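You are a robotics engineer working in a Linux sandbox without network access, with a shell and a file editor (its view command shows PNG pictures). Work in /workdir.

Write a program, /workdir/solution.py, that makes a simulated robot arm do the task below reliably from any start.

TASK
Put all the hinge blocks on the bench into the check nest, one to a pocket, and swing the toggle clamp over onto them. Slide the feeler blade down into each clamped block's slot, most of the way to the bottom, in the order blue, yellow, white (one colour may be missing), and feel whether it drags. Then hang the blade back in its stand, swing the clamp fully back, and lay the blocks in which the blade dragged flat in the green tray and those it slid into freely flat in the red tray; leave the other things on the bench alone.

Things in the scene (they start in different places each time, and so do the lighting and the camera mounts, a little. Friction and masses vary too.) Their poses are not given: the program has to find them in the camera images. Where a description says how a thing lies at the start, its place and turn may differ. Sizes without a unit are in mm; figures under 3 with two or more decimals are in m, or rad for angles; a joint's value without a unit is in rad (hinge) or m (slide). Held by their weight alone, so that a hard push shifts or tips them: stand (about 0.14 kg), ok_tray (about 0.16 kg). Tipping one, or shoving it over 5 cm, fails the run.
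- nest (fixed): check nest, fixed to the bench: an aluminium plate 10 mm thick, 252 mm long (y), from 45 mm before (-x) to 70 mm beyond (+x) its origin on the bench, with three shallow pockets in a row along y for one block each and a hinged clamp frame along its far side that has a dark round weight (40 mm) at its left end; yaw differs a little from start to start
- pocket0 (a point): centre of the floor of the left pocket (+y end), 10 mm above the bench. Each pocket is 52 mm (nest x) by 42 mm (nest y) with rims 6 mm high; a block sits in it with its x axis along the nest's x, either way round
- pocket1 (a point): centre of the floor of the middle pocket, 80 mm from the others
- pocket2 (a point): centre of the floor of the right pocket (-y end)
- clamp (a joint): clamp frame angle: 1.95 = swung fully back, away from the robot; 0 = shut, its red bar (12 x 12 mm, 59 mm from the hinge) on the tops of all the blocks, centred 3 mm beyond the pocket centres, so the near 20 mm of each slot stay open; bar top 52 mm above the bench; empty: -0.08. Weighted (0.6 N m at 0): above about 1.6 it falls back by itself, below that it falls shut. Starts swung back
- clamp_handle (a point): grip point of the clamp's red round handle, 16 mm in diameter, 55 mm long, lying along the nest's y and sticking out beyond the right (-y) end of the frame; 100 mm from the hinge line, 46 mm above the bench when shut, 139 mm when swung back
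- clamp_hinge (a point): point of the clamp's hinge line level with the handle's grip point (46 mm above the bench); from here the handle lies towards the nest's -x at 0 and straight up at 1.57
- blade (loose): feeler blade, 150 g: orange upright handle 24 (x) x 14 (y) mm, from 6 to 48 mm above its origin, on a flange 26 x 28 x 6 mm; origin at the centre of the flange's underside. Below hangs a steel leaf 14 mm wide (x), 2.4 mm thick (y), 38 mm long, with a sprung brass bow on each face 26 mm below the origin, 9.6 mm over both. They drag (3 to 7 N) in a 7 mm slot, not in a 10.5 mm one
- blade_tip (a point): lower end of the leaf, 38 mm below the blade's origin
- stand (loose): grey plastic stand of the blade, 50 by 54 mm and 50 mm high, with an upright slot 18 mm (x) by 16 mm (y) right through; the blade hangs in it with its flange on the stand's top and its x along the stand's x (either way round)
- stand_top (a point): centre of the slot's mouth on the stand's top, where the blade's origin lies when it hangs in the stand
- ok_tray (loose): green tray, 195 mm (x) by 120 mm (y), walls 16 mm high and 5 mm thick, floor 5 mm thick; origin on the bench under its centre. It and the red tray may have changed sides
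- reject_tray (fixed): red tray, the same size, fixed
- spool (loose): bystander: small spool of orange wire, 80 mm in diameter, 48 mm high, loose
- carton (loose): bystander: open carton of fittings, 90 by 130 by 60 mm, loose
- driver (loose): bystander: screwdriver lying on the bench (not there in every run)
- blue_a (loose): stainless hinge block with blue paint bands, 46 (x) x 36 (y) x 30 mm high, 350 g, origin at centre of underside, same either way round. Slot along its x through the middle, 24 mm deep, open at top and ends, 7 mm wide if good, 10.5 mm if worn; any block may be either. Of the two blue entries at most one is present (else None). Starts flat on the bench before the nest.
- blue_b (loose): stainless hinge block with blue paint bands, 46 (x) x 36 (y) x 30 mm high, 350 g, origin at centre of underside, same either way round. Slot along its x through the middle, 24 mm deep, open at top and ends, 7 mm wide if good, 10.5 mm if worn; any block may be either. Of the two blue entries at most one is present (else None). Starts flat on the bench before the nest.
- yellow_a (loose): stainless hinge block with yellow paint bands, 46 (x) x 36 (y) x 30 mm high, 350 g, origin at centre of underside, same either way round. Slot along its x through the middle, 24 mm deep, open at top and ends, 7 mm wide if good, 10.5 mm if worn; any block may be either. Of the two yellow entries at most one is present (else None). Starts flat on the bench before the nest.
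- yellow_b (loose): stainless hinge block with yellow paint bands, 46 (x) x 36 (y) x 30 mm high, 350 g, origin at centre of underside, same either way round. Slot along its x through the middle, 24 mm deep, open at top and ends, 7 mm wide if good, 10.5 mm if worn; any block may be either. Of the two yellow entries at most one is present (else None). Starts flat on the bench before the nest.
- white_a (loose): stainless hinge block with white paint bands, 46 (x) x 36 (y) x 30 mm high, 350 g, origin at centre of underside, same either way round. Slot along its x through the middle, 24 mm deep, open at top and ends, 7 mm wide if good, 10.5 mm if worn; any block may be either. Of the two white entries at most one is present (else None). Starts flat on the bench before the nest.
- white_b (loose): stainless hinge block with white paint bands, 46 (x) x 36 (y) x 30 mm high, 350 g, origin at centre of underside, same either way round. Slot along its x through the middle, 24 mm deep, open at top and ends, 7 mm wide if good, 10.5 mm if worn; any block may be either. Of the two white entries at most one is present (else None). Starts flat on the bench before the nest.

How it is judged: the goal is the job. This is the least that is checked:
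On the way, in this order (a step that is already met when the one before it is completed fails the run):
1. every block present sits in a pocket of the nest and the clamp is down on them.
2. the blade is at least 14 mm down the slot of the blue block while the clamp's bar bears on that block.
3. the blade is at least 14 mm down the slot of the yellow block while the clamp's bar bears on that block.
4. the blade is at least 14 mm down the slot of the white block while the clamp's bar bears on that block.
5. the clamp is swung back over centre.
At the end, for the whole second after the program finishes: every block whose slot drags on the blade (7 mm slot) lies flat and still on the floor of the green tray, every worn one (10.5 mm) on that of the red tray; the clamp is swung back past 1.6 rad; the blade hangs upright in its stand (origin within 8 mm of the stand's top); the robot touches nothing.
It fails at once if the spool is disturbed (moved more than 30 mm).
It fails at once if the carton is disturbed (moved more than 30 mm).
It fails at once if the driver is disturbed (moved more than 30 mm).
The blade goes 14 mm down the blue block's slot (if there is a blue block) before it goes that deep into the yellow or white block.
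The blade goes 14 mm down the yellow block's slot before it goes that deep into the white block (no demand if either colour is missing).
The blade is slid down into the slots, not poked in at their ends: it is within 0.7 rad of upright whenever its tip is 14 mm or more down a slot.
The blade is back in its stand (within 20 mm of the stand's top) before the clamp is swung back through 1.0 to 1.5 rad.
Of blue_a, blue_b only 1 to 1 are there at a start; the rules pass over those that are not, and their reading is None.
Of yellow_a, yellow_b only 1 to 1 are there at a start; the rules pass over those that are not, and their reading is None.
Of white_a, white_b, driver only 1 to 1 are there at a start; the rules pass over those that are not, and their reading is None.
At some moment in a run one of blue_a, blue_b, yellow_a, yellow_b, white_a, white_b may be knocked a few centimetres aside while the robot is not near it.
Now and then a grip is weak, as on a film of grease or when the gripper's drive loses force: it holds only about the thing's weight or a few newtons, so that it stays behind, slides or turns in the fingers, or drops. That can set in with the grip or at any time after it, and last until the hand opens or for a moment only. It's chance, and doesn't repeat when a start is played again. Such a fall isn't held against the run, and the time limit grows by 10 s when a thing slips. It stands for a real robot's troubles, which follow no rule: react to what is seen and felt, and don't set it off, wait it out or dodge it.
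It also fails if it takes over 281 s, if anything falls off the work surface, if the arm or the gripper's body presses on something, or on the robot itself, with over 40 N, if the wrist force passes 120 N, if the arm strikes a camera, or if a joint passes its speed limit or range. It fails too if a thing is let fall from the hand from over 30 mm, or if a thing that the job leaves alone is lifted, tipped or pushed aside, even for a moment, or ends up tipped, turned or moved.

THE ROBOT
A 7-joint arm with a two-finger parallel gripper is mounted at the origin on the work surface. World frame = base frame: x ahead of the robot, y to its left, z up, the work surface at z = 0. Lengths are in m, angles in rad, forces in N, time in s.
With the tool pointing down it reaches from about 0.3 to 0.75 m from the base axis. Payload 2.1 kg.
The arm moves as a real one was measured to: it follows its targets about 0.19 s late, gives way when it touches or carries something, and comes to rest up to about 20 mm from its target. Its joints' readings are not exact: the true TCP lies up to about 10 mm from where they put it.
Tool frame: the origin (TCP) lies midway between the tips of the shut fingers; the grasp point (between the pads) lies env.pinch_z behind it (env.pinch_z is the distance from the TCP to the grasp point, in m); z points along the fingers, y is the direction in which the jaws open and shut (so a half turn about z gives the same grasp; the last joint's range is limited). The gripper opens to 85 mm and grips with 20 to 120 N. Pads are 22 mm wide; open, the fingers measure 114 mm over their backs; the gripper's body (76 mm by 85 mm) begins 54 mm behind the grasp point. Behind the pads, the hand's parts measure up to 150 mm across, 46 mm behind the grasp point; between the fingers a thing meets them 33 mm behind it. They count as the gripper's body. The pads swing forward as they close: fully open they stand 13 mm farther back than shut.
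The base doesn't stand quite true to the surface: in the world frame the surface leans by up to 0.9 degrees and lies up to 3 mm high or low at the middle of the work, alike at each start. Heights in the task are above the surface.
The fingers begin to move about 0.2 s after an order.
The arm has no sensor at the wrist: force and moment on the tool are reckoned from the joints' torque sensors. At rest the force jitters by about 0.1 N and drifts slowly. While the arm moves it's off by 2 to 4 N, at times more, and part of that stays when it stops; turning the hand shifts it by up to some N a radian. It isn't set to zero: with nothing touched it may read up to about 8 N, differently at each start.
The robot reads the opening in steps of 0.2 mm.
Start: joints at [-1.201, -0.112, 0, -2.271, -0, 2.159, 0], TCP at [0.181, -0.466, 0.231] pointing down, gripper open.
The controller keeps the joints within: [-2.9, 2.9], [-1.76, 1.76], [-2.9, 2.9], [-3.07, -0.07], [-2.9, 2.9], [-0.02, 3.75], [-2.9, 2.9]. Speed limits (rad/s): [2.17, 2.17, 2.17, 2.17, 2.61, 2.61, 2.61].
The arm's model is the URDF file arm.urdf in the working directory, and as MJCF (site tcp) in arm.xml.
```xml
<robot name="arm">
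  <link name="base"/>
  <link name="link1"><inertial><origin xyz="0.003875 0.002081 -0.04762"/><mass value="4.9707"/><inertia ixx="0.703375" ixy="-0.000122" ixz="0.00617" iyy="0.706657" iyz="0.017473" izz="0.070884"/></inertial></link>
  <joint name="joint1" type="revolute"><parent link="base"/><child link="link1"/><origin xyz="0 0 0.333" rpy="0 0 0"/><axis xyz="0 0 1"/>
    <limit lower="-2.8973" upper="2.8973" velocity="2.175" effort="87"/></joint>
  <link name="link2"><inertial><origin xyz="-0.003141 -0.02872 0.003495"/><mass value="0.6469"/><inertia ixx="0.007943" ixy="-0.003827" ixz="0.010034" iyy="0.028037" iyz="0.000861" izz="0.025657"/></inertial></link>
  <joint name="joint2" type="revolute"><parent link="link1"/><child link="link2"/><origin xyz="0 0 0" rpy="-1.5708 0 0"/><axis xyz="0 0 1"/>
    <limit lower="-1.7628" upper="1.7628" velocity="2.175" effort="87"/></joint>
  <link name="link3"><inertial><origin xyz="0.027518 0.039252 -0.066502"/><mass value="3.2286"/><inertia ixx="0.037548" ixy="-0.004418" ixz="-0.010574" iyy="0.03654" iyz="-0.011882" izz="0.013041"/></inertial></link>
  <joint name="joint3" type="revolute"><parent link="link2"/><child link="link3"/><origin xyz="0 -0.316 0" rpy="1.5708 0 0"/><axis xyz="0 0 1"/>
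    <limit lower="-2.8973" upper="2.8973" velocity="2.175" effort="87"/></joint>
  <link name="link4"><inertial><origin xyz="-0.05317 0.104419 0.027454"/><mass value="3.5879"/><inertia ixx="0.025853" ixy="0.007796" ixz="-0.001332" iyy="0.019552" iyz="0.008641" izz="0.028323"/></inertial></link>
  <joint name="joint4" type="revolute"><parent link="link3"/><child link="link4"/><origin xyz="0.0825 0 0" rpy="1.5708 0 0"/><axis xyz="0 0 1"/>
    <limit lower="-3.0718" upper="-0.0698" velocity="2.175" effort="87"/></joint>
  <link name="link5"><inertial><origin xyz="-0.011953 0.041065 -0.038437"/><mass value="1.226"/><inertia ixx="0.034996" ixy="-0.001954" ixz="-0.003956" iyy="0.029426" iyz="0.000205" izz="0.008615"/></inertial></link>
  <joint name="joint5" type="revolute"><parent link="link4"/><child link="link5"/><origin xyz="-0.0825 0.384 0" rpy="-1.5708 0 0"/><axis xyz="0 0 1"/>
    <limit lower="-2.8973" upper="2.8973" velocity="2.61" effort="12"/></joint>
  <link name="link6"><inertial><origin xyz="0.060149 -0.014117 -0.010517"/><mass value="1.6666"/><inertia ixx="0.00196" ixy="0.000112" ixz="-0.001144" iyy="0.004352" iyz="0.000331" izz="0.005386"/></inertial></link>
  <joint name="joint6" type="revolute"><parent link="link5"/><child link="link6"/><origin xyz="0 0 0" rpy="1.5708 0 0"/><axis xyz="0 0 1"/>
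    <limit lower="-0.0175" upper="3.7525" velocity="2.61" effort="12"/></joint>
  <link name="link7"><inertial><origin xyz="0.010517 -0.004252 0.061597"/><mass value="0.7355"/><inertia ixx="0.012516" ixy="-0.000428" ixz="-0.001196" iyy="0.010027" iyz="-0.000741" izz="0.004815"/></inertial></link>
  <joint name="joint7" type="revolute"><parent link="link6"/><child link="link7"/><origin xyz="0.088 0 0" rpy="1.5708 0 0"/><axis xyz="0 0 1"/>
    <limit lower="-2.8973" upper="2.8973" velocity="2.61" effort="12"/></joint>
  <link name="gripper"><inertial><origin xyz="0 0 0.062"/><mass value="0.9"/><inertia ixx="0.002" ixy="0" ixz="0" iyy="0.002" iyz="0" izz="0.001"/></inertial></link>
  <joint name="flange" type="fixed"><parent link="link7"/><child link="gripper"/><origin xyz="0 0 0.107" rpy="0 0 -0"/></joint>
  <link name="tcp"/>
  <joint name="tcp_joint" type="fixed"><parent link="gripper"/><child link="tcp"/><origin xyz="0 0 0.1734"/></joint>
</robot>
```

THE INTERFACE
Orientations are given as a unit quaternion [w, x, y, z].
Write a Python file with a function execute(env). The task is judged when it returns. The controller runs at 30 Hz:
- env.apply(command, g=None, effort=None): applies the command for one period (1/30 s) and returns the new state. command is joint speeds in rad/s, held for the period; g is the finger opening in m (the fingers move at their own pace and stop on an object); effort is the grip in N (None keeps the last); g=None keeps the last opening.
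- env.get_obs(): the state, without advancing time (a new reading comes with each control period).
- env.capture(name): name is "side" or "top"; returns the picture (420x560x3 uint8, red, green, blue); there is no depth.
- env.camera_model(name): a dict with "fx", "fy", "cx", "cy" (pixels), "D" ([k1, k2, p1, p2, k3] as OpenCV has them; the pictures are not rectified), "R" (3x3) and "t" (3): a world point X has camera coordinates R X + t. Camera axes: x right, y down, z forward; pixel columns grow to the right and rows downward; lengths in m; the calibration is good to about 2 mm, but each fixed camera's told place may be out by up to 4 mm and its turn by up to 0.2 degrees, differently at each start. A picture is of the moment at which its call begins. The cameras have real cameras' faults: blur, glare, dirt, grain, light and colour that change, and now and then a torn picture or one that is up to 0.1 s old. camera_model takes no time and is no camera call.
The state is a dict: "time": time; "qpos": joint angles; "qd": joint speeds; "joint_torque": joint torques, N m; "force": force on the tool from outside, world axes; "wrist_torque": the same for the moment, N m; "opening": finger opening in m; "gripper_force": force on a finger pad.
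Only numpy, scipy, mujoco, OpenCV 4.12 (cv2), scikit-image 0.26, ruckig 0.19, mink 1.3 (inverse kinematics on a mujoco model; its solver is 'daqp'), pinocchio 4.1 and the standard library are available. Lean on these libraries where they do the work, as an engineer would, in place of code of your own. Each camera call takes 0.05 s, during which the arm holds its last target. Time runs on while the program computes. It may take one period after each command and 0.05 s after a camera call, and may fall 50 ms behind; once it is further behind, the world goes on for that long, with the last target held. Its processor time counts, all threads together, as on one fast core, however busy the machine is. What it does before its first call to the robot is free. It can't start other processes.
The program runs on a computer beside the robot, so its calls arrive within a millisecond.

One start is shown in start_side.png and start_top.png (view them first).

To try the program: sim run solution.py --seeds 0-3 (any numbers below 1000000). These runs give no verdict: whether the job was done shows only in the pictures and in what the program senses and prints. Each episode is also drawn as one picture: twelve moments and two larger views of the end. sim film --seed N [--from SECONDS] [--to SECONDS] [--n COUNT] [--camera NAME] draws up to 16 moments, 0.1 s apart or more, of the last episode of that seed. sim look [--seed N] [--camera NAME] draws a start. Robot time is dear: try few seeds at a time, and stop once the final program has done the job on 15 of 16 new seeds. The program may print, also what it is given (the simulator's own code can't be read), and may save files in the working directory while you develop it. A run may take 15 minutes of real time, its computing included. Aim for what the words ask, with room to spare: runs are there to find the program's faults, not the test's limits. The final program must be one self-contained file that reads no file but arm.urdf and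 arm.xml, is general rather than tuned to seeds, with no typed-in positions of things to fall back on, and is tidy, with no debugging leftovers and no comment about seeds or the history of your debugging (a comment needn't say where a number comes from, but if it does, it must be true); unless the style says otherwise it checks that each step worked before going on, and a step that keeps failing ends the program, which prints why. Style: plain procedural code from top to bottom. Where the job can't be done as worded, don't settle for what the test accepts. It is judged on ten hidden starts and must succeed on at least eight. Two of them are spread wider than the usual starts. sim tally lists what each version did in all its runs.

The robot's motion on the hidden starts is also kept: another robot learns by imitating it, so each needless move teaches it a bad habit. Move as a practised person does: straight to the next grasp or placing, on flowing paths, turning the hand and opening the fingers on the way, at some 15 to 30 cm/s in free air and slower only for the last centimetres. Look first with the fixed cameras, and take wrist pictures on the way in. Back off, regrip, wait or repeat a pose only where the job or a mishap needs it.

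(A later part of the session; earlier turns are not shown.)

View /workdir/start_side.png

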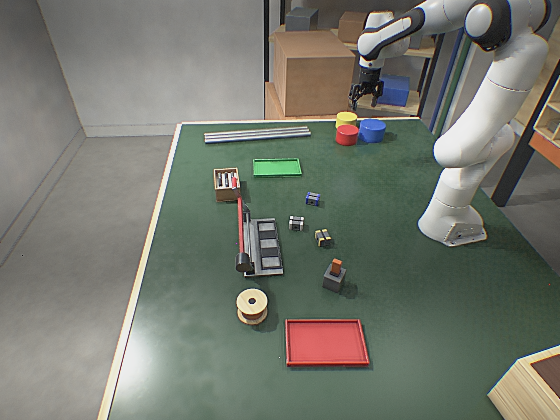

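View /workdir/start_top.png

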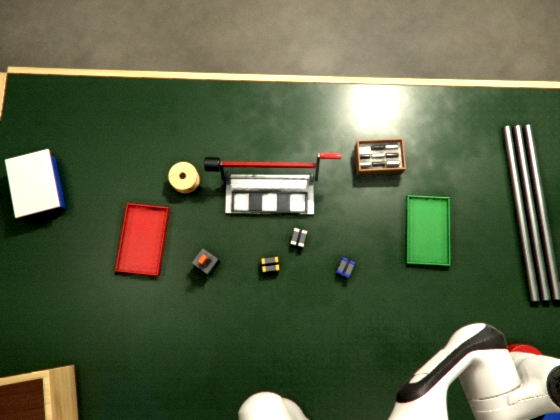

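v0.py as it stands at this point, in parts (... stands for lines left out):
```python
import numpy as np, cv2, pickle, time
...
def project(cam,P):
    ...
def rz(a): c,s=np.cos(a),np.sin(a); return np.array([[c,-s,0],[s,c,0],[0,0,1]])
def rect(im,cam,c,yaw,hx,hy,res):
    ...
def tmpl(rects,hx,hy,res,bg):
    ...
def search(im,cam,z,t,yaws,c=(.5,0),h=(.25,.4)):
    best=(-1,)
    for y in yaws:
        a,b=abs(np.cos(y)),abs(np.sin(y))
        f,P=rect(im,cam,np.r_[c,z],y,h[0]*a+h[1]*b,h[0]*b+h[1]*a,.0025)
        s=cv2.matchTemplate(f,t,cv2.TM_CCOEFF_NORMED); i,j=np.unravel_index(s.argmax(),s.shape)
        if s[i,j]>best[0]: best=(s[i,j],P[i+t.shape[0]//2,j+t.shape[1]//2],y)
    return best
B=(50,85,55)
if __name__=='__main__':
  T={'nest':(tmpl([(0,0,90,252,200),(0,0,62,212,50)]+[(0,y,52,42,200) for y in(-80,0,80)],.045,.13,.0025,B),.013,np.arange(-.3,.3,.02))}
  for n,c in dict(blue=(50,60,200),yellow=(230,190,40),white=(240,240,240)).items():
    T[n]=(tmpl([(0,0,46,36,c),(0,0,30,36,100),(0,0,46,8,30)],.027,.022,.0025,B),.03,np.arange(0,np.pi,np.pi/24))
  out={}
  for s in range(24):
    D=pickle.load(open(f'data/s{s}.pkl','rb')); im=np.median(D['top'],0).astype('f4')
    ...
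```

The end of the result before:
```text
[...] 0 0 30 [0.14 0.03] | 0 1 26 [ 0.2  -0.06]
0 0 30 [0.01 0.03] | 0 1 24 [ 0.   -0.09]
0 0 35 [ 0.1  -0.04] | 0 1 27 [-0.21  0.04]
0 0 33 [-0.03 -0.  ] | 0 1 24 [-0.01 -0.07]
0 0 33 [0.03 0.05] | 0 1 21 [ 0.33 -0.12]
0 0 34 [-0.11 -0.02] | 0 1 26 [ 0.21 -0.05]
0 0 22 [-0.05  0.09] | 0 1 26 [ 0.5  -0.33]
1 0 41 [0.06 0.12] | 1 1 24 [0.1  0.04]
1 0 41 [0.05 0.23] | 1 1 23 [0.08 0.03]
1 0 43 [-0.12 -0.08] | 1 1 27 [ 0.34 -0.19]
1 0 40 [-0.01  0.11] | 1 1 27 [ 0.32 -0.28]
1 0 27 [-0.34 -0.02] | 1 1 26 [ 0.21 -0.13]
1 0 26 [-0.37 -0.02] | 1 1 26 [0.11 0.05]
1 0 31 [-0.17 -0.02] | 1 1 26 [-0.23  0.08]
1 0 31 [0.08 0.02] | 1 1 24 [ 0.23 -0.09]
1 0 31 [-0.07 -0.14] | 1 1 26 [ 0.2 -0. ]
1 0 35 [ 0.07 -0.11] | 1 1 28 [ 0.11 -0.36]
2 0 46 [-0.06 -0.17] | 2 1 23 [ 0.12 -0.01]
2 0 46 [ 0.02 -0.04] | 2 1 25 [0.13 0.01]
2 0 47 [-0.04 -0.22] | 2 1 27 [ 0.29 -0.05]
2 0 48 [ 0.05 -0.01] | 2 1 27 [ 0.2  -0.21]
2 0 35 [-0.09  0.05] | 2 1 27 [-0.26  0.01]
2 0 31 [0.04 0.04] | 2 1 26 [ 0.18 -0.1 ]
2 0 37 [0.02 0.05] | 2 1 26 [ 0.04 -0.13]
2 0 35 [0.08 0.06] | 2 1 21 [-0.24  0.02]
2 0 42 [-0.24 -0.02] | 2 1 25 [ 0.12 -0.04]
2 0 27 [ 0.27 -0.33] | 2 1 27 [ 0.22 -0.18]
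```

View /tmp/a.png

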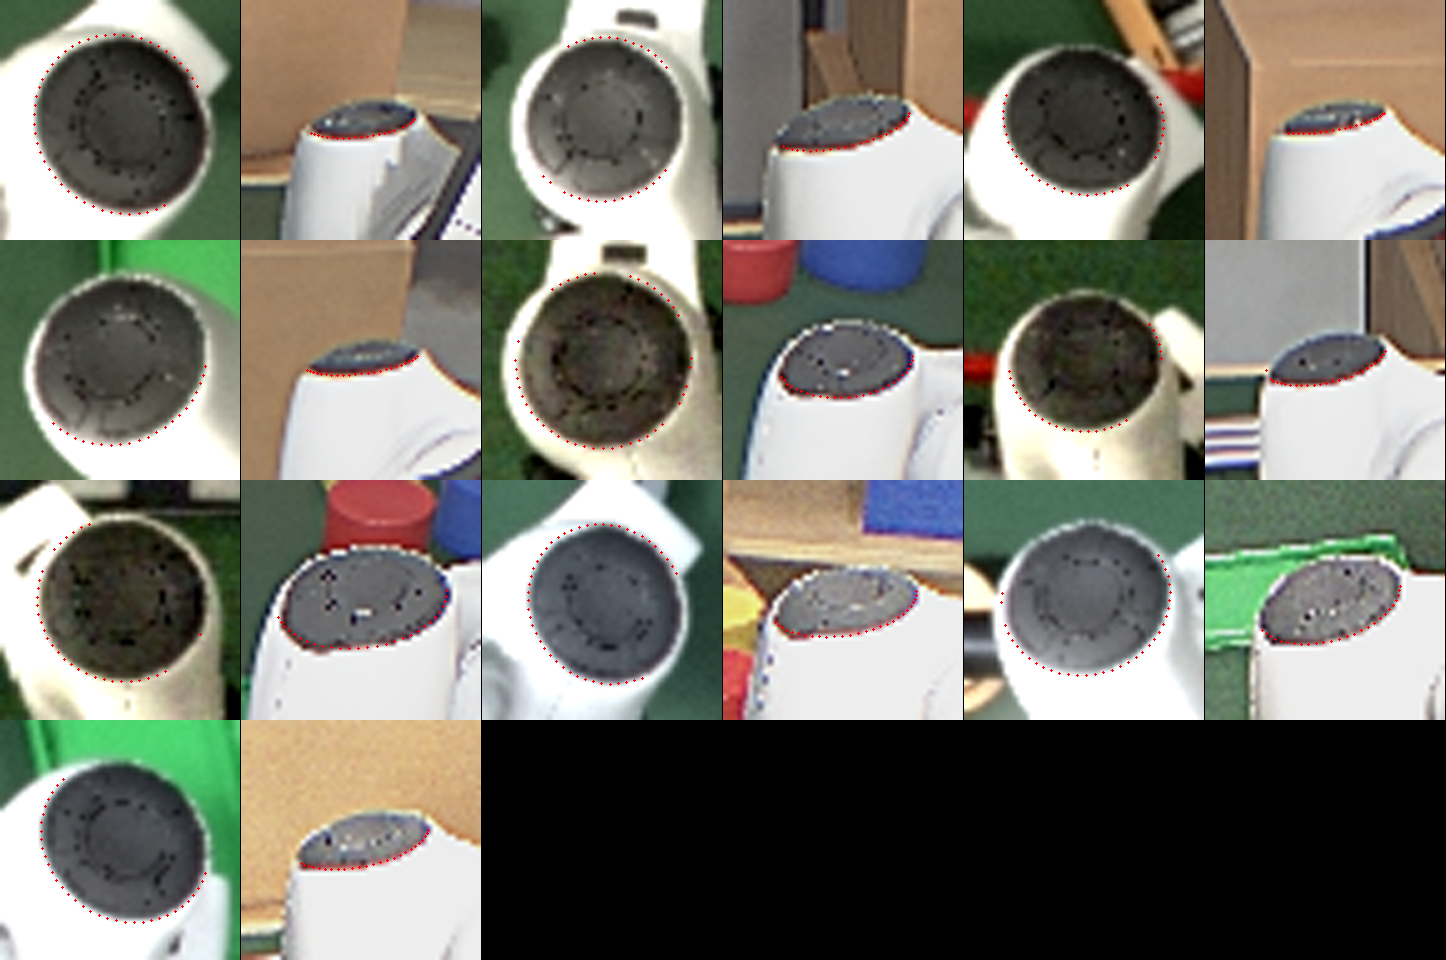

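```bash
cd /workdir; mkdir -p src; cat > src/a_head.py <<'E'
"""Check hinge blocks with a feeler blade in a clamped nest, then sort them into two trays.

Things are found by matching small 3-D models to the pictures. The errors of the two cameras are
removed by sighting the dark cap on the robot's wrist. Seating and drag are judged by touch.

Everything is in the bench frame (z = 0 on the bench), in m and rad; models are written in mm.
A thing's place is (x, y, z, yaw); a pose of the hand is (x, y, z, yaw, pitch, roll) of the TCP.
A step that goes wrong raises RuntimeError and is tried again a few times.
"""
from types import SimpleNamespace

import cv2
import mujoco
import numpy as np
import ruckig
from scipy.ndimage import map_coordinates
from scipy.optimize import least_squares
from scipy.spatial.transform import Rotation

cv2.setNumThreads(1)

# ---------------------------------------------------------------------------------- constants

DT = 1 / 30
TRIES = 4
COLOURS = ("blue", "yellow", "white")

# Calibration of the robot, which is alike at each start.
JOINT_OFFSET = np.array([0.0, 0.0, 0.0, 0.0, 0.0, 0.0, 0.0])
BENCH_TILT = Rotation.from_rotvec([0.0, 0.0, 0.0]).as_matrix()
BENCH_ORIGIN = np.array([0.0, 0.0, 0.0])
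CAP = np.array([0.0901, 0.0705, 0.0018, -0.199, 0.030, 0.0356, 0.0346])
CAP_BLOOM = {"top": 0.47, "side": -0.33}

# Model of the arm's servo, fitted to recorded motion.
JOINT_STIFFNESS = np.array([59, 45, 56, 46, 59, 44, 13.4])
TOOL_STIFFNESS = np.repeat([310, 16.5], 3)
JOINT_DAMPING = np.array([7.5, 9.8, 6.9, 8.7, 5.1, 4.3, 1.57])
TOOL_DAMPING = np.repeat([23, 2.2], 3)
FRICTION = np.array([0.95, 1.08, 0.81, 1.01, 1.40, 1.08, 0.44])
TORQUE_BIAS = np.array([0.16, -0.61, 0.15, 0.33, 0.15, 0.17, -0.05])
HAND_SAG = 3.0
MAX_COMMAND = 0.85 * np.array([2.17] * 4 + [2.61] * 3)

SPEED = 0.30
TURN_SPEED = 1.5
CREEP = 0.025

# Nest frame: origin on the bench under the centre of the middle pocket.
POCKET_Y = {"blue": 0.08, "yellow": 0.0, "white": -0.08}
POCKET_FLOOR = 0.010
RIM_TOP = 0.016
HINGE = np.array([0.062, -0.164, 0.046])
HANDLE_ARM = 0.100
CLAMP_BACK = 1.95
TRAY_FLOOR = 0.005
STAND_TOP = 0.050

BLOCK_WIDTH, BLOCK_HEIGHT, BLOCK_WEIGHT = 0.036, 0.030, 3.4
BLOCK_GRIP = 0.010          # TCP above the underside of a held block
BLADE_WIDTH, BLADE_LENGTH, BLADE_WEIGHT = 0.014, 0.038, 1.5
BLADE_GRIP = 0.009          # TCP above the underside of the flange
HANDLE_WIDTH = 0.016
BYSTANDER_TOP = 0.060

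# ---------------------------------------------------------------------------------- kinematics

ARM = mujoco.MjModel.from_xml_path("arm.xml")
ARM.body_pos[1] = BENCH_TILT.T @ (ARM.body_pos[1] - BENCH_ORIGIN)
ARM.body_quat[1] = Rotation.from_matrix(BENCH_TILT.T).as_quat(scalar_first=True)
ARM_DATA = mujoco.MjData(ARM)
POINT_DOWN = np.diag([1.0, -1.0, -1.0])


def turn(yaw):
    c, s = np.cos(yaw), np.sin(yaw)
    return np.array([[c, -s, 0], [s, c, 0], [0, 0, 1]])


def to_bench(place, points):
    return np.asarray(points) @ turn(place[3]).T + place[:3]


def to_local(place, points):
    return (np.asarray(points) - place[:3]) @ turn(place[3])


def nearest_yaw(yaw, near):
    """The yaw, or its half turn, that is closest to `near`."""
    return near + (yaw - near + np.pi / 2) % np.pi - np.pi / 2


def hand_axes(pose):
    return Rotation.from_euler("ZYX", pose[3:]).as_matrix() @ POINT_DOWN


def forward(q):
    """Position, axes and Jacobian of the TCP for the joint readings q."""
    ARM_DATA.qpos[:] = q + JOINT_OFFSET
    mujoco.mj_kinematics(ARM, ARM_DATA)
    mujoco.mj_comPos(ARM, ARM_DATA)
    jacobian = np.zeros((6, 7))
    mujoco.mj_jacSite(ARM, ARM_DATA, jacobian[:3], jacobian[3:], 0)
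    return ARM_DATA.site_xpos[0].copy(), ARM_DATA.site_xmat[0].reshape(3, 3).copy(), jacobian


def inverse(pose, q):
    """Joint readings near q for a pose of the hand; joint 3 keeps its angle."""
    axes, q, free = hand_axes(pose), q.copy(), [0, 1, 3, 4, 5, 6]
    for _ in range(30):
        position, now, jacobian = forward(q)
        error = np.r_[pose[:3] - position, Rotation.from_matrix(axes @ now.T).as_rotvec()]
        if np.abs(error).max() < 1e-5:
            return q
        change = np.linalg.solve(jacobian[:, free], error)
        q[free] += change / max(1, np.abs(change).max() / 0.4)
    raise RuntimeError("a pose is out of the arm's reach")


def hand_pose(robot):
    position, axes, _ = forward(robot.obs["qpos"])
    angles = Rotation.from_matrix(axes @ POINT_DOWN).as_euler("ZYX")
    angles[0] += 2 * np.pi * np.round((robot.pose[3] - angles[0]) / (2 * np.pi))
    return np.r_[position, angles]


# ---------------------------------------------------------------------------------- servo

def connect(env):
    obs = env.get_obs()
    q = obs["qpos"]
    robot = SimpleNamespace(
        env=env, obs=obs, pose=np.zeros(6), velocity=np.zeros(6), plan=[q] * 5,
        integral=np.zeros(7), slip_sign=np.zeros(7), load=0.0, carried=0.0,
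        opening=obs["opening"], effort=40, held=None, forces=[obs["force"]] * 12,
        cameras={}, told={}, cap_sightings=[], tie_points=[])
    robot.pose = hand_pose(robot)
    jacobian = forward(q)[2]
    robot.target = q + np.linalg.solve(stiffness(jacobian), TORQUE_BIAS + jacobian[2] * HAND_SAG)
    for name in ("top", "side"):
        camera = env.camera_model(name)
        robot.told[name] = dict(camera, name=name, R=camera["R"] @ BENCH_TILT,
                                t=camera["t"] + camera["R"] @ BENCH_ORIGIN)
    robot.cameras = dict(robot.told)
    return robot


def stiffness(jacobian):
    return np.diag(JOINT_STIFFNESS) + jacobian.T @ (TOOL_STIFFNESS[:, None] * jacobian)


def plan_ahead(robot, pose):
    robot.plan = robot.plan[1:] + [inverse(pose, robot.plan[-1])]
    robot.velocity = (pose - robot.pose) / DT
    robot.pose = np.array(pose)


def servo(robot, pose, integrate=True):
    """One control period. The pose is reached four periods later: that lead covers the arm's delay,
    and the joint target is offset by the torque that inertia, damping, friction and load need."""
    plan_ahead(robot, pose)
    due, following, before, centre, after = robot.plan
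    speed = (after - before) / (2 * DT)
    error = due - robot.obs["qpos"]
    coming_error = error + 0.04 * ((following - due) / DT - robot.obs["qd"])

    jacobian = forward(centre)[2]
    mujoco.mj_crb(ARM, ARM_DATA)
    inertial = np.zeros(7)
    mujoco.mj_mulM(ARM, ARM_DATA, inertial, (after - 2 * centre + before) / DT ** 2)
    spring = stiffness(jacobian)
    robot.slip_sign += 0.6 * (np.tanh((speed + 6 * coming_error) / 0.012) - robot.slip_sign)
    robot.carried += 0.25 * (robot.load - robot.carried)
    if integrate:
        robot.integral = np.clip(robot.integral + 2.2 * DT * spring @ error, -4, 4)
    torque = (inertial + JOINT_DAMPING * speed + jacobian.T @ (TOOL_DAMPING * (jacobian @ speed))
              + 0.9 * FRICTION * robot.slip_sign + TORQUE_BIAS
              + jacobian[2] * (HAND_SAG + robot.carried) + robot.integral)
    target = centre + 0.9 * coming_error + np.linalg.solve(spring, torque)

    command = np.clip((target - robot.target) / DT, -MAX_COMMAND, MAX_COMMAND)
    robot.target = robot.target + command * DT
    robot.obs = robot.env.apply(command, robot.opening, robot.effort)
    robot.forces = robot.forces[1:] + [robot.obs["force"]]


def recent_force(robot):
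    return np.median(robot.forces, axis=0)


def halt(robot):
    velocity = robot.velocity
    for share in np.linspace(0.85, 0, 7):
        servo(robot, robot.pose + share * velocity * DT, integrate=False)


def hold(robot, seconds):
    for _ in range(round(seconds / DT)):
        servo(robot, robot.pose)


def relax(robot):
    """Stop pushing: take the place where the hand is as the place where it should be."""
    robot.pose = np.r_[hand_pose(robot)[:3], robot.pose[3:]]
    robot.plan = [inverse(robot.pose, robot.plan[-1])] * 5
    robot.velocity = np.zeros(6)


def step(robot, pose):
    """One control period, watching for a lost grip and for a collision."""
    servo(robot, pose)
    if robot.held and abs(robot.obs["opening"] - robot.held.width) > 0.004:
        name, robot.held, robot.load = robot.held.name, None, 0.0
        halt(robot)
        raise RuntimeError(f"the {name} slipped out of the fingers")
    if np.linalg.norm(robot.obs["force"] - recent_force(robot)) > 22:
        relax(robot)
        raise RuntimeError("the hand ran into something")


def follow(robot, path):
    for pose in path:
        step(robot, pose)

E
cat > src/c_vision.py <<'E'

# ---------------------------------------------------------------------------------- models
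# A part is a list of faces (four corners, material, shade); faces of one material and shade
# have one colour in a picture. Parts are given in layers, which are painted lowest first.

CUBE = np.array([[[s, -1, -1], [s, s, -s], [s, 1, 1], [s, -s, s]] for s in (1, -1)], float)
CUBE = np.concatenate([np.roll(CUBE, k, axis=2) for k in range(3)])

BENCH_COLOUR = (55, 90, 60)
MATERIAL_COLOUR = {
    "blue": (55, 70, 210), "yellow": (245, 205, 70), "white": (240, 240, 240),
    "steel": (135, 135, 135), "slot": (25, 25, 25), "plate": (215, 215, 210), "rim": (65, 65, 65),
    "post": (50, 50, 50), "weight": (50, 50, 50), "lever": (60, 65, 60), "shaft": (190, 190, 190),
    "red": (225, 55, 50), "green": (70, 190, 85), "stand": (105, 105, 105),
    "flange": (55, 55, 60), "orange": (245, 130, 60), "leaf": (150, 150, 150)}
SHADE_LIGHT = np.array([0.6, 0.6, 0.6, 0.6, 1.0, 0.6])


def box(material, x, y, z):
    low, high = np.array([x, y, z]).T / 1000
    corners = (low + high) / 2 + CUBE * np.abs(high - low) / 2
    return [(quad, material, shade) for shade, quad in enumerate(corners)]


def rod(material, x, y, z, radius):
    """A round bar along y."""
    angles = np.arange(14) * np.pi / 6
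    a, b = (np.c_[x + radius * np.sin(angles), [end] * 14, z + radius * np.cos(angles)] / 1000
            for end in y)
    faces = [([a[i], a[i + 1], b[i + 1], b[i]], material, (4, 0, 5, 1)[(i + 1) // 3 % 4])
             for i in range(12)]
    for i in range(1, 11, 2):
        faces += [([b[0], b[i], b[i + 1], b[i + 2]], material, 2),
                  ([a[0], a[i + 2], a[i + 1], a[i]], material, 3)]
    return faces


def assemble(mark, *layers):
    """A model; `mark` is the height in mm at which its plainest features lie."""
    faces = [(np.array(quad), material, shade, level, centre)
             for level, layer in enumerate(layers) for part in layer
             for centre in [np.mean([face[0] for face in part], axis=(0, 1))]
             for quad, material, shade in part]
    quads, names, shades, levels, centres = zip(*faces)
    materials = sorted(set(names))
    palette = np.zeros((256, 3))
    palette[0] = BENCH_COLOUR
    for i, material in enumerate(materials):
        palette[1 + 6 * i:7 + 6 * i] = np.outer(SHADE_LIGHT, MATERIAL_COLOUR[material])
    return SimpleNamespace(
        quads=np.array(quads), levels=np.array(levels), centres=np.array(centres),
        labels=1 + 6 * np.array([materials.index(name) for name in names]) + np.array(shades),
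        materials=materials, palette=palette, mark=np.array([0, 0, mark / 1000]))


def block_model(colour):
    cheeks = []
    for side, inner in ((1, 3), (-1, 2)):
        for material, x in ((colour, (-23, -13)), ("steel", (-13, 13)), (colour, (13, 23))):
            part = box(material, x, (side * 4.4, side * 18), (0, 30))
            part[inner] = (part[inner][0], "slot", inner)
            cheeks.append(part)
    return assemble(27, [box("slot", (-23, 23), (-4.4, 4.4), (0, 6))], cheeks)


def clamp_parts(angle):
    swing = Rotation.from_euler("y", angle).as_matrix()
    parts = [box("red", (-65, -53), (-128, 128), (-6, 6)), rod("red", -100, (-189.5, -134.5), 0, 8),
             rod("weight", -59, (136, 172), 0, 20), box("lever", (-104, 6), (-134.5, -129.5), (-6, 6))]
    return [[(np.array(quad) @ swing.T + HINGE * [1, 0, 1], material, shade)
             for quad, material, shade in part] for part in parts]


def tray_model(colour):
    walls = [box(colour, (s * 92.5, s * 97.5), (-60, 60), (0, 16)) for s in (-1, 1)]
    walls += [box(colour, (-92.5, 92.5), (s * 55, s * 60), (0, 16)) for s in (-1, 1)]
    return assemble(12, [box(colour, (-97.5, 97.5), (-60, 60), (0, 5))], walls)


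def blade_layers(z):
    return ([box("flange", (-13, 13), (-14, 14), (z, z + 6))],
            [box("orange", (-12, 12), (-7, 7), (z + 6, z + 48))])


NEST_LAYERS = (
    [box("plate", (-35, 80), (-126, 126), (0, 10))],
    [box("rim", (s * 26, s * 32), (-107, 107), (10, 16)) for s in (-1, 1)]
    + [box("rim", (-26, 26), (s * a, s * b), (10, 16)) for s in (-1, 1) for a, b in ((21, 59), (101, 107))],
    [box("post", (52, 75), (s * 111, s * 123), (10, 51)) for s in (-1, 1)]
    + [rod("shaft", 62, (-111, 111), 46, 5)])
PLATE_MODEL = assemble(13, *NEST_LAYERS)
NEST_MODEL = assemble(13, *NEST_LAYERS, clamp_parts(CLAMP_BACK))
STAND_MODEL = assemble(60, [box("stand", (-25, 25), (-27, 27), (0, 50))], *blade_layers(50))
BLOCK_MODELS = {colour: block_model(colour) for colour in COLOURS}
TRAY_MODELS = {colour: tray_model(colour) for colour in ("green", "red")}

# ---------------------------------------------------------------------------------- pictures

BLUR = {"top": 1.0, "side": 0.55}


def project(camera, points):
    local = np.asarray(points) @ camera["R"].T + camera["t"]
    x, y = local[..., 0] / local[..., 2], local[..., 1] / local[..., 2]
    k1, k2, p1, p2, k3 = camera["D"]
    r2 = x * x + y * y
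    radial = 1 + r2 * (k1 + r2 * (k2 + r2 * k3))
    u = x * radial + 2 * p1 * x * y + p2 * (r2 + 2 * x * x)
    v = y * radial + 2 * p2 * x * y + p1 * (r2 + 2 * y * y)
    return np.stack([camera["fx"] * u + camera["cx"], camera["fy"] * v + camera["cy"]], axis=-1)


def eye(camera):
    return -camera["R"].T @ camera["t"]


def unproject(camera, pixels, z):
    """The points at height z that are seen at these pixels."""
    matrix = np.array([[camera["fx"], 0, camera["cx"]], [0, camera["fy"], camera["cy"]], [0, 0, 1]])
    flat = cv2.undistortPoints(np.reshape(pixels, (-1, 1, 2)).astype(float), matrix, camera["D"])[:, 0]
    rays = np.c_[flat, np.ones(len(flat))] @ camera["R"]
    return eye(camera) + rays * ((z - eye(camera)[2]) / rays[:, 2])[:, None]


def photograph(robot, name, frames=1):
    """A smoothed picture; the median of several frames is free of torn ones."""
    stack = np.sort([robot.env.capture(name) for _ in range(frames)], axis=0)
    return cv2.GaussianBlur(stack[frames // 2].astype(np.float32), (0, 0), 0.6)


def window(camera, points, margin):
    """Corner and size, in pixels, of the part of the picture that holds the points."""
    pixels = project(camera, points).reshape(-1, 2)
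    limit = np.array([560, 420])
    low = np.clip(np.floor(pixels.min(axis=0)) - margin, 0, limit - 2).astype(int)
    high = np.clip(np.ceil(pixels.max(axis=0)) + margin + 1, low + 2, limit).astype(int)
    return low, high - low


def crop(picture, corner, size):
    return picture[corner[1]:corner[1] + size[1], corner[0]:corner[0] + size[0]]


def draw_labels(camera, model, place, corner, size, fine):
    """The model as a picture of face labels, with `fine` samples to a pixel each way."""
    quads, viewpoint = to_bench(place, model.quads), eye(camera)
    normals = np.cross(quads[:, 2] - quads[:, 0], quads[:, 3] - quads[:, 1])
    shown = np.flatnonzero(((viewpoint - quads[:, 0]) * normals).sum(axis=1) > 0)
    distance = np.linalg.norm(to_bench(place, model.centres[shown]) - viewpoint, axis=1)
    shown = shown[np.argsort(model.levels[shown] - distance, kind="stable")]
    polygons = np.rint(((project(camera, quads[shown]) - corner + 0.5) * fine - 0.5) * 16)
    labels = np.zeros(size[::-1] * fine, np.uint8)
    for polygon, label in zip(polygons.astype(np.int32), model.labels[shown].tolist()):
        cv2.fillConvexPoly(labels, polygon, label, cv2.LINE_8, 4)
    return labels


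def draw(camera, model, place, corner, size, fine, palette):
    labels = draw_labels(camera, model, place, corner, size, fine)
    coloured = cv2.LUT(cv2.merge([labels] * 3), palette.clip(0, 255).astype(np.uint8)[:, None])
    small = cv2.resize(coloured, tuple(size), interpolation=cv2.INTER_AREA)
    return cv2.GaussianBlur(small.astype(np.float32), (0, 0), BLUR[camera["name"]])


def search(picture, camera, model, centre, reach, yaws, count=1):
    """The places within `reach` (x, y) of `centre` that look most like the model, best first."""
    mark = project(camera, centre + model.mark)
    corners = centre + model.mark + np.array([[-1, -1, 0], [-1, 1, 0], [1, -1, 0], [1, 1, 0]]) * [*reach, 0]
    corner, size = window(camera, corners, 0)
    pad = 100
    padded = cv2.copyMakeBorder(picture, pad, pad, pad, pad, cv2.BORDER_REFLECT)
    scores = []
    for yaw in yaws:
        place = np.r_[centre, yaw]
        low, extent = window(camera, to_bench(place, model.quads), 1)
        template = draw(camera, model, place, low, extent, 3, model.palette)
        area = crop(padded, corner + low - np.rint(mark).astype(int) + pad, size + extent - 1)
        scores.append(cv2.matchTemplate(area, template, cv2.TM_CCOEFF_NORMED))
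    best, found = np.max(scores, axis=0), []
    for _ in range(count):
        row, column = np.unravel_index(best.argmax(), best.shape)
        pixel = corner + [column, row] + mark - np.rint(mark)
        position = unproject(camera, pixel, centre[2] + model.mark[2])[0] - model.mark
        found.append(np.r_[position, yaws[np.argmax([score[row, column] for score in scores])]])
        cv2.circle(best, (int(column), int(row)), 10, -1, -1)
    return found


def refine(picture, camera, model, place):
    """Fit a model's x, y and yaw to a picture. The colours of its faces and of the background are
    solved for as well, so the light does not matter. Returns the place, the share of the picture's
    contrast that is explained, the likeness to the usual colours, and the colours found."""
    place = np.array(place, float)
    corner, size = window(camera, to_bench(place, model.quads), 6)
    radius = np.abs(model.quads[..., :2]).max()
    fine = 5 if radius < 0.05 else 3
    nudges = 0.0013 * np.array([[1, 0, 0, 0], [0, 1, 0, 0], [0, 0, 0, 1 / radius]])
    seen = crop(picture, corner, size).reshape(-1, 3)
    count = 1 + 6 * len(model.materials)
    rows, columns = np.indices(size[::-1] * fine) // fine
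    bins = (rows * size[0] + columns) * count
    slopes = np.indices(size[::-1]).reshape(2, -1).T / size[::-1] * 2 - 1
    weights = np.ones(len(seen))

    for _ in range(8):
        labels = draw_labels(camera, model, place, corner, size, fine)
        cover = np.bincount((bins + labels).ravel(), minlength=len(seen) * count)
        cover = cover.reshape(size[1], size[0], count).astype(np.float32) / fine ** 2
        near = cv2.dilate(np.uint8(cover[..., 0] < 0.9), np.ones((5, 5), np.uint8)).ravel() > 0
        if near.sum() < 30:
            return SimpleNamespace(place=place, explained=0.0, likeness=0.0, colours=model.palette)
        used = np.flatnonzero(cover.sum(axis=(0, 1)))
        cover = cv2.GaussianBlur(cover[..., used], (0, 0), BLUR[camera["name"]])
        cover = cover.reshape(len(seen), -1)[near]

        # Colours by weighted least squares; the faces of one material are drawn together a little.
        basis, weight = np.c_[cover, cover[:, :1] * slopes[near]], weights[near, None]
        kin = (used[:, None] + 5) // 6 == (np.arange(count) + 5) // 6
        kin_mean = kin / np.maximum(kin.sum(axis=0), 1)
        prior = 1e-3 * np.eye(basis.shape[1])
        prior[:len(used), :len(used)] += 0.1 * (np.eye(len(used)) - kin_mean[:, used])
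        solver = np.linalg.solve(basis.T @ (basis * weight) + prior, (basis * weight).T)
        solved = solver @ seen[near]
        colours = np.zeros((256, 3))
        colours[:count] = kin_mean.T @ solved[:len(used)]
        colours[used] = solved[:len(used)]
        residual = seen[near] - basis @ solved
        misfit = (residual ** 2).sum(axis=1)
        noise = np.median(misfit) + 1e-3
        weights[near] = 1 / (1 + misfit / (5 * noise))

        # A Gauss-Newton step of the place.
        gradients = []
        for nudge in nudges:
            ahead, behind = (draw(camera, model, place + s * nudge, corner, size, fine, colours)
                             for s in (1, -1))
            gradient = (ahead - behind).reshape(-1, 3)[near] / 2
            gradients.append((gradient - basis @ (solver @ gradient)).ravel())
        gradients = np.array(gradients)
        weighted = gradients * np.repeat(weights[near], 3)
        change = np.linalg.solve(weighted @ gradients.T + 0.05 * noise * np.eye(3), weighted @ residual.ravel())
        place += change.clip(-2.5, 2.5) @ nudges
        if np.abs(change).max() < 0.1:
            break

    actual = seen[near] - seen[near].mean(axis=0)
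    usual = cover @ model.palette[used]
    usual -= usual.mean(axis=0)
    return SimpleNamespace(
        place=place, colours=colours,
        explained=1 - misfit @ weights[near] / ((actual ** 2).sum(axis=1) @ weights[near] + 1e-6),
        likeness=(actual * usual).sum() / (np.linalg.norm(actual) * np.linalg.norm(usual) + 1e-6))


def refine_near(picture, camera, model, place, reach=0.012):
    start = search(picture, camera, model, place[:3], (reach, reach), [place[3]])[0]
    return refine(picture, camera, model, start)

E
cat src/a_head.py src/c_vision.py > sol_v.py; cat > t_det.py <<'E'
from sol_v import *
import pickle,time,sys
np.set_printoptions(precision=3,suppress=True,linewidth=190)
def load(s):
    D=pickle.load(open(f'data/s{s}.pkl','rb'))
    return {n:dict(c,name=n) for n,c in D['cam'].items()},{n:cv2.GaussianBlur(np.median(D[n],0).astype('f4'),(0,0),.6) for n in('top','side')}
def tint(f,M,c):
    p=f.colours[5+6*M.materials.index(c)]; s=f.colours[5+6*M.materials.index('steel')]
    return ((p[2]-p[0])/(p[2]+p[0])-(s[2]-s[0])/(s[2]+s[0]))
for s in range(24):
    cam,im=load(s); T=lambda *a,**k:search(im['top'],cam['top'],*a,**k); t0=time.time()
    def both(M,p):
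        a=refine(im['top'],cam['top'],M,p); b=refine_near(im['side'],cam['side'],M,a.place); return a,b
    fm=lambda a,b:f'[{a.explained:.2f} {a.likeness:.2f} {b.explained:.2f} {b.likeness:.2f}]'
    p=T(PLATE_MODEL,np.array([.55,0,0]),(.2,.25),np.arange(-.48,.5,.08))[0]; a,b=both(NEST_MODEL,p); print(s,'nest',a.place,fm(a,b),end=' ')
    for c in('green','red'):
        p=T(TRAY_MODELS[c],np.array([.5,0,0]),(.25,.58),np.arange(-.6,.7,.15))[0]; a=refine(im['top'],cam['top'],TRAY_MODELS[c],p); print(c,a.place[[0,1,3]],f'{a.explained:.2f} {a.likeness:.2f}',end=' ')
    print('\n   stand',end=' ')
    for p in T(STAND_MODEL,np.array([.48,.1,0]),(.2,.45),np.arange(6)*np.pi/6,3):
        p=T(STAND_MODEL,p[:3],(.02,.02),np.arange(18)*np.pi/18)[0]; a,b=both(STAND_MODEL,p); print(a.place[[0,1,3]],fm(a,b),f'{b.place[3]-a.place[3]:.2f}',end=' ')
    for c in COLOURS:
        print('\n  ',c,end=' ')
        M=BLOCK_MODELS[c]
        for p in T(M,np.array([.48,0,0]),(.2,.45),np.arange(12)*np.pi/12,4 if c=='white' else 1):
            a,b=both(M,p); print(a.place[:2],fm(a,b),f'{tint(a,M,c):.2f} {tint(b,M,c):.2f}',end=' ')
    print(f'{time.time()-t0:.2f}s')
E
export OMP_NUM_THREADS=1 OPENBLAS_NUM_THREADS=1; python3 t_det.py | sed 's/  */ /g; s/\b0\./\./g' | tr '\n' '|' | sed 's/s|/s\n/g'
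```

```text
0 nest [ .573 -.047 -. -.115] [.97 .93 .94 .86] green [.535 .315 .04 ] .92 .88 red [ .363 -.444 -.032] .89 .73 | stand [.379 .225 .66 ] [.94 .75 .95 .77] -.00 [ .675 -.222 1.795] [.77 .45 .35 -.03] -.04 [.438 .472 1.167] [.88 .45 .70 -.08] -.22 | blue [.449 .024] [.96 .84 .94 .75] .47 .32 | yellow [ .467 -.07 ] [.96 .87 .95 .79] -.35 -.18 | white [.575 .134] [.97 .95 .94 .88] -.04 -.03 [ .467 -.07 ] [.96 .87 .95 .82] -.35 -.18 [.449 .024] [.96 .68 .94 .62] .47 .32 [ .564 -.151] [.94 .47 .83 -.03] -.00 .01 1.25s
1 nest [ .565 .055 -. .106] [.98 .93 .92 .81] green [ .449 -.245 -.04 ] .92 .82 red [ .394 .46 -.058] .94 .82 | stand [.53 .271 .278] [.96 .70 .94 .72] .03 [.558 .054 1.671] [.88 .45 .69 .13] .08 [ .565 -.027 1.674] [.84 .36 .56 .06] -.09 | blue [.456 .06 ] [.96 .87 .92 .81] .40 .26 | yellow [ .47 -.045] [.97 .89 .96 .78] -.24 -.12 | white [.4 .137] [.95 .91 .96 .69] -.04 -.06 [ .47 -.045] [.97 .89 .96 .84] -.24 -.12 [.456 .06 ] [.97 .71 .92 .58] .40 .26 [ .575 -.05 ] [.92 .53 .84 .50] .00 -.00 1.21s
2 nest [ .622 .002 -. -.096] [.95 .88 .90 .71] green [ .412 -.339 -.018] .93 .83 red [ .415 .437 -.022] .92 .70 | stand [.466 .262 2.546] [.96 .76 .97 .82] -.00 [ .441 -.07 .833] [.71 .34 .75 .12] -.01 [.626 .478 2.597] [.86 .38 .64 .09] -.00 | blue [ .504 -.018] [.97 .83 .94 .70] .55 .30 | yellow [ .442 -.069] [.97 .91 .94 .78] -.40 -.19 | white [ .473 -.21 ] [.97 .95 .96 .86] .00 -.03 [ .442 -.069] [.97 .89 .94 .83] -.40 -.19 [ .504 -.018] [.97 .68 .94 .74] .55 .30 [ .616 -.101] [.81 .46 .92 .15] -.00 .00 1.21s
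3 nest [ .566 .064 -. .018] [.94 .87 .90 .75] green [.402 .389 .045] .95 .87 red [ .391 -.416 .04 ] .93 .88 | stand [ .393 .204 -.061] [.96 .75 .95 .73] -.02 [ .682 -.114 1.539] [.98 .57 .70 .15] -.44 [ .681 -.089 1.546] [.94 .53 .72 .01] -.38 | blue [ .531 -.157] [.98 .86 .93 .77] .51 .34 | yellow [ .478 -.005] [.97 .85 .95 .84] -.36 -.23 | white [ .422 -.14 ] [.98 .93 .97 .91] -.02 .02 [ .478 -.005] [.97 .85 .95 .85] -.36 -.23 [ .531 -.157] [.98 .72 .93 .73] .51 .34 [.55 .169] [.88 .45 .72 .43] -.01 .00 1.11s
4 nest [ .588 -.102 -. -.107] [.90 .87 .90 .81] green [.472 .381 .092] .95 .92 red [ .486 -.43 -.068] .93 .87 | stand [.441 .205 .133] [.98 .92 .89 .81] -.01 [ .685 -.279 1.433] [.73 .52 .51 .17] -.02 [ .582 -.099 1.425] [.90 .42 .55 .24] -.03 | blue [ .509 -.022] [.96 .90 .90 .73] .57 .25 | yellow [ .483 -.179] [.96 .86 .92 .77] -.31 -.21 | white [ .483 -.179] [.96 .85 .92 .74] -.31 -.21 [ .509 -.022] [.96 .69 .89 .55] .58 .25 [ .591 -.207] [.90 .40 .88 -.04] .00 .01 [ .586 -.103] [.98 .51 .92 -.13] .00 -.01 1.21s
5 nest [ .581 .129 -. -.054] [.98 .90 .95 .86] green [ .569 -.389 .077] .95 .89 red [.419 .453 .031] .84 .52 | stand [ .685 -.047 1.541] [.77 .58 .56 .20] -.08 [.394 .235 3.015] [.96 .69 .93 .59] .01 [ .685 -.025 1.417] [.80 .57 .62 .11] -.54 | blue [.491 .15 ] [.97 .77 .94 .74] .34 .21 | yellow [ .422 -.285] [.97 .87 .95 .77] -.33 -.10 | white [ .528 -.12 ] [.98 .90 .96 .85] -.10 -.01 [ .422 -.285] [.97 .86 .95 .79] -.33 -.10 [.491 .15 ] [.97 .65 .94 .50] .34 .21 [.573 .024] [.81 .65 .92 .57] .00 -.01 1.34s
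6 nest [ .61 -.036 -. -.024] [.94 .89 .90 .83] green [ .433 -.441 .064] .93 .86 red [.549 .402 .073] .97 .90 | stand [.384 .207 2.962] [.96 .81 .94 .69] -.01 [ .603 -.035 1.528] [.85 .39 .60 .15] -.19 [ .598 -.116 -.028] [.78 .31 .74 -.01] .09 | blue [ .529 -.279] [.95 .87 .96 .76] .53 .26 | yellow [ .448 -.043] [.97 .89 .96 .75] -.41 -.20 | white [ .448 -.044] [.97 .87 .96 .72] -.42 -.19 [ .529 -.279] [.95 .66 .96 .55] .53 .26 [.618 .069] [.87 .47 .82 .46] -.00 -.00 [ .605 -.14 ] [.88 .51 .96 -.09] -.01 -.01 1.27s
7 nest [ .551 .001 -. -.062] [.97 .86 .94 .85] green [ .484 -.369 .007] .95 .91 red [.35 .419 .025] .98 .92 | stand [.394 .22 .478] [.98 .83 .95 .64] -.00 [ .655 -.17 1.434] [.93 .51 .59 .06] -.33 [ .721 -.272 1.69 ] [.82 .48 .75 .24] -.01 | blue [ .417 -.166] [.97 .86 .96 .76] .54 .26 | yellow [.415 .063] [.97 .88 .94 .71] -.37 -.17 | white [.415 .063] [.97 .86 .94 .66] -.37 -.17 [ .417 -.166] [.97 .65 .96 .52] .54 .26 [ .542 -.103] [.81 .58 .93 -.09] .02 .01 [.544 .106] [.87 .42 .84 .37] -.04 -.00 1.25s
8 nest [ .562 -.055 -. .068] [.98 .91 .94 .83] green [.556 .255 .055] .86 .85 red [ .391 -.382 .03 ] .87 .85 | stand [.41 .135 .068] [.96 .83 .92 .52] -.03 [ .559 -.05 1.561] [.85 .36 .73 .13] .14 [ .704 -.238 2.111] [.64 .32 .90 .33] -.30 | blue [ .47 -.24] [.96 .87 .83 .67] .64 .22 | yellow [.421 .051] [.97 .90 .92 .55] -.43 -.16 | white [.421 .051] [.97 .88 .92 .51] -.43 -.16 [ .47 -.24] [.96 .69 .83 .38] .64 .22 [ .568 -.158] [.88 .55 .86 .50] .00 -.00 [.415 .13 ] [.77 .43 .79 .32] .47 .01 1.26s
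9 nest [ .614 .001 -. .067] [.98 .93 .92 .84] green [.476 .397 .099] .90 .55 red [ .503 -.321 -.042] .90 .78 | stand [.416 .177 .315] [.95 .59 .96 .73] .01 [ .439 -.129 .57 ] [.75 .34 .77 .15] -.08 [.492 .128 2.532] [.80 .41 .59 .16] -.03 | blue [.49 .034] [.96 .81 .91 .78] .25 .29 | yellow [.494 .125] [.96 .72 .94 .84] -.11 -.20 | white [ .444 -.135] [.95 .84 .97 .79] .01 -.03 [.494 .125] [.96 .74 .94 .82] -.11 -.20 [.49 .034] [.96 .69 .91 .70] .25 .29 [ .623 -.103] [.91 .44 .92 -.07] -.00 .01 1.30s
10 nest [ .557 -.075 -. -.087] [.98 .93 .92 .82] green [ .477 -.339 .061] .93 .85 red [ .394 .435 -.076] .94 .82 | stand [.452 .285 .287] [.97 .70 .95 .78] .02 [.42 .025 .476] [.66 .43 .73 .20] -.09 [ .553 -.071 1.447] [.87 .40 .62 .17] -.09 | blue [.481 .11 ] [.96 .89 .95 .80] .42 .31 | yellow [.429 .014] [.95 .86 .95 .76] -.24 -.28 | white [.429 .014] [.95 .86 .95 .73] -.24 -.28 [.481 .11 ] [.96 .73 .95 .53] .42 .30 [.566 .029] [.86 .57 .81 .37] -.00 -.00 [ .552 -.18 ] [.94 .45 .94 -.02] -.00 .00 1.23s
11 nest [ .539 -.061 -. -.112] [.95 .83 .89 .75] green [ .534 -.445 -.079] .78 .59 red [.415 .393 .054] .87 .79 | stand [.504 .133 2.49 ] [.92 .74 .95 .79] .04 [ .404 -.113 1.619] [.77 .51 .87 .31] -.11 [ .41 -.189 1.784] [.81 .51 .86 -.02] -.16 | blue [ .387 -.266] [.91 .66 .95 .67] .07 .20 | yellow [.422 .106] [.94 .62 .96 .69] -.00 -.02 | white [.422 .106] [.94 .71 .96 .76] -.00 -.02 [.422 .021] [.92 .71 .96 .67] -.04 -.15 [ .387 -.266] [.91 .60 .95 .43] .07 .19 [.507 .131] [.68 .42 .71 .37] .10 .09 1.34s
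12 nest [ .488 .147 -. -.08 ] [.97 .92 .95 .84] green [ .591 .403 -.018] .84 .77 red [ .553 -.262 -.051] .94 .75 | stand [.378 .2 2.7 ] [.95 .80 .94 .74] .06 [ .584 -.039 1.539] [.97 .59 .70 -.04] -.11 [ .585 -.036 1.523] [.97 .59 .70 -.04] .08 | blue [ .424 -.143] [.98 .79 .95 .61] .46 .22 | yellow [ .512 -.067] [.97 .86 .93 .58] -.23 -.18 | white [ .431 -.043] [.97 .92 .93 .78] .05 -.04 [ .512 -.067] [.97 .86 .93 .51] -.23 -.18 [ .424 -.143] [.98 .64 .95 .38] .46 .22 [.498 .251] [.96 .43 .91 .50] -.00 .00 1.38s
13 nest [ .594 .123 -. -.051] [.93 .91 .93 .87] green [ .531 -.359 .065] .94 .89 red [.565 .409 .061] .90 .75 | stand [.467 .187 2.656] [.96 .81 .97 .89] .01 [.587 .121 3.071] [.91 .43 .81 .14] .17 [.492 .364 .064] [.94 .47 .80 -.21] -.10 | blue [.48 .014] [.97 .84 .95 .83] .53 .36 | yellow [ .466 -.092] [.97 .93 .96 .81] -.40 -.27 | white [ .391 -.262] [.97 .93 .98 .85] -.03 -.04 [ .466 -.092] [.97 .91 .96 .83] -.40 -.27 [.48 .014] [.97 .69 .95 .59] .53 .36 [.584 .018] [.82 .61 .90 .59] .00 -.00 1.32s
14 nest [ .6 .008 -. .088] [.95 .81 .92 .70] green [ .457 -.398 -.019] .90 .88 red [.428 .43 .096] .94 .88 | stand [ .478 .252 -.018] [.97 .82 .95 .68] .02 [.592 .008 1.64 ] [.93 .48 .63 .17] .07 [.583 .087 .16 ] [.87 .38 .56 .10] -.09 | blue [ .513 -.114] [.97 .80 .95 .69] .46 .20 | yellow [ .426 -.064] [.98 .92 .96 .73] -.35 -.09 | white [ .426 -.064] [.98 .89 .96 .71] -.35 -.09 [ .513 -.114] [.97 .63 .95 .38] .46 .20 [ .607 -.097] [.85 .53 .93 .57] -.00 .00 [.592 .112] [.90 .55 .80 .46] .00 -.00 1.26s
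15 nest [ .634 .123 -. -.107] [.97 .90 .95 .84] green [ .465 -.276 -.098] .88 .70 red [.465 .444 .004] .96 .91 | stand [.505 .175 2.709] [.97 .79 .93 .74] .05 [ .324 -.256 2.88 ] [.75 .33 .65 .03] .33 [.397 .156 1.526] [.66 .28 .74 -.14] .12 | blue [ .428 -.067] [.97 .81 .96 .68] .44 .30 | yellow [.485 .029] [.98 .88 .97 .78] -.31 -.21 | white [.485 .029] [.98 .86 .97 .74] -.31 -.21 [ .563 -.152] [.97 .79 .96 .74] .05 -.03 [ .428 -.067] [.97 .66 .96 .41] .44 .30 [.64 .225] [.86 .56 .91 .48] -.00 .00 1.27s
16 nest [ .593 -.023 -. -.037] [.98 .95 .94 .73] green [ .561 -.38 .091] .92 .81 red [ .594 .394 -.023] .97 .93 | stand [.528 .205 .053] [.95 .81 .96 .34] -.03 [ .477 -.142 .427] [.84 .35 .88 .24] -.23 [ .699 -.198 1.443] [.72 .41 .55 .18] -.33 | blue [ .579 -.207] [.97 .83 .93 .55] .45 .17 | yellow [ .473 -.142] [.96 .82 .95 .40] -.24 -.04 | white [.504 .061] [.97 .95 .97 .25] .07 -.00 [ .473 -.142] [.96 .80 .95 .31] -.24 -.04 [ .579 -.207] [.97 .63 .93 .15] .45 .17 [.598 .081] [.95 .51 .64 .34] -.01 -.00 1.34s
17 nest [ .572 .015 -. -.03 ] [.98 .94 .92 .85] green [.361 .43 .053] .83 .69 red [ .522 -.415 -.102] .97 .91 | stand [.409 .131 .28 ] [.95 .77 .95 .74] -.00 [ .679 -.146 1.469] [.85 .56 .66 .17] -.16 [ .678 -.164 1.431] [.81 .52 .63 .15] -.14 | blue [ .474 -.1 ] [.97 .82 .92 .70] .51 .31 | yellow [.481 .18 ] [.97 .89 .94 .79] -.25 -.18 | white [ .451 -.022] [.98 .97 .95 .87] -.01 -.02 [.481 .18 ] [.97 .87 .94 .77] -.25 -.18 [ .474 -.1 ] [.97 .68 .92 .55] .51 .31 [.578 .119] [.83 .48 .81 .44] .00 -.00 1.14s
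18 nest [ .615 .102 -. -.1 ] [.97 .87 .93 .83] green [ .46 -.426 .082] .93 .69 red [.416 .418 .026] .92 .75 | stand [.464 .285 .073] [.97 .59 .95 .71] -.03 [.468 .105 3.125] [.86 .44 .75 .23] .02 [.609 .099 1.573] [.88 .37 .48 .14] .06 | blue [ .405 -.225] [.93 .81 .95 .78] .25 .18 | yellow [ .462 -.102] [.97 .86 .97 .73] -.23 -.15 | white [ .462 -.102] [.97 .86 .97 .71] -.23 -.15 [.473 .104] [.96 .75 .96 .81] -.00 -.01 [ .406 -.225] [.93 .60 .93 .61] .25 .13 [.466 .279] [.84 .52 .73 .46] .07 .13 1.08s
19 nest [ .522 -.055 -. -.104] [.98 .94 .94 .77] green [.527 .406 .042] .94 .88 red [ .547 -.409 .033] .89 .69 | stand [.552 .236 .333] [.96 .87 .95 .38] -.02 [ .615 -.234 1.369] [.90 .55 .79 .05] .02 [.463 .135 .382] [.69 .43 .71 .15] .01 | blue [ .472 -.266] [.97 .80 .92 .66] .44 .22 | yellow [.461 .148] [.97 .89 .91 .55] -.40 -.12 | white [.448 .068] [.98 .95 .93 .38] .02 -.02 [.461 .148] [.97 .86 .91 .46] -.40 -.12 [ .472 -.266] [.98 .59 .92 .40] .44 .21 [.531 .049] [.88 .59 .76 .32] .00 .00 1.01s
20 nest [ .602 .039 -. .006] [.96 .92 .92 .81] green [ .451 .399 -.11 ] .86 .86 red [ .453 -.327 -.038] .83 .85 | stand [.431 .141 .583] [.96 .92 .94 .65] .00 [.595 .038 1.409] [.92 .38 .62 .19] .04 [ .386 -.038 .31 ] [.75 .34 .92 -.18] .08 | blue [ .46 -.077] [.96 .91 .94 .70] .44 .25 | yellow [ .509 -.19 ] [.97 .89 .94 .72] -.43 -.22 | white [.504 .068] [.98 .96 .95 .72] -.05 -.04 [ .509 -.19 ] [.97 .88 .94 .72] -.43 -.22 [ .46 -.077] [.96 .73 .94 .50] .44 .25 [.601 .143] [.85 .55 .88 .46] .00 -.00 1.04s
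21 nest [ .502 .082 -. -.097] [.94 .85 .89 .80] green [ .378 -.385 .073] .93 .86 red [.506 .451 .089] .94 .88 | stand [.513 .304 .025] [.97 .79 .91 .79] .03 [ .593 -.108 1.418] [.96 .56 .66 .18] -.18 [ .504 -.183 .58 ] [.78 .34 .54 .13] .05 | blue [ .485 -.102] [.97 .81 .89 .71] .55 .27 | yellow [ .507 -.184] [.98 .89 .93 .72] -.35 -.17 | white [ .507 -.184] [.98 .88 .93 .74] -.35 -.17 [.417 .121] [.97 .92 .94 .91] .06 -.02 [ .485 -.102] [.97 .68 .89 .74] .54 .28 [ .651 -.361] [.75 .54 .68 .38] .01 .00 1.35s
22 nest [ .534 -.122 -. .037] [.94 .90 .92 .79] green [ .363 -.306 -.055] .71 .71 red [ .527 .432 -.027] .96 .84 | stand [.327 .273 .378] [.97 .85 .95 .73] .02 [ .677 -.286 1.877] [.71 .30 .70 .12] .19 [ .524 -.119 1.487] [.93 .43 .69 .16] .26 | blue [ .428 -.147] [.96 .87 .94 .79] .48 .33 | yellow [.526 .107] [.98 .89 .95 .82] -.28 -.19 | white [.526 .107] [.98 .88 .95 .82] -.28 -.19 [ .427 -.147] [.96 .68 .94 .57] .49 .33 [.529 .142] [.66 .50 .58 -.21] -.02 -.00 [ .529 -.224] [.87 .51 .95 -.00] -.00 .02 1.47s
23 nest [ .605 -.075 -. -.095] [.96 .83 .94 .82] green [ .516 -.389 -.04 ] .87 .84 red [.386 .443 .008] .93 .83 | stand [ .499 .315 -.128] [.98 .87 .93 .72] .01 [ .333 .403 -.033] [.92 .43 .84 -.23] .10 [ .295 -.047 .524] [.48 .26 .64 -.19] -.04 | blue [.51 .071] [.98 .85 .95 .72] .45 .25 | yellow [ .428 -.006] [.98 .89 .94 .70] -.38 -.17 | white [ .466 -.263] [.98 .93 .94 .80] .02 -.05 [ .428 -.006] [.98 .87 .94 .65] -.38 -.17 [.51 .071] [.98 .67 .95 .58] .46 .25 [.613 .03 ] [.89 .53 .85 .42] -.01 -.00 1.32s
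```

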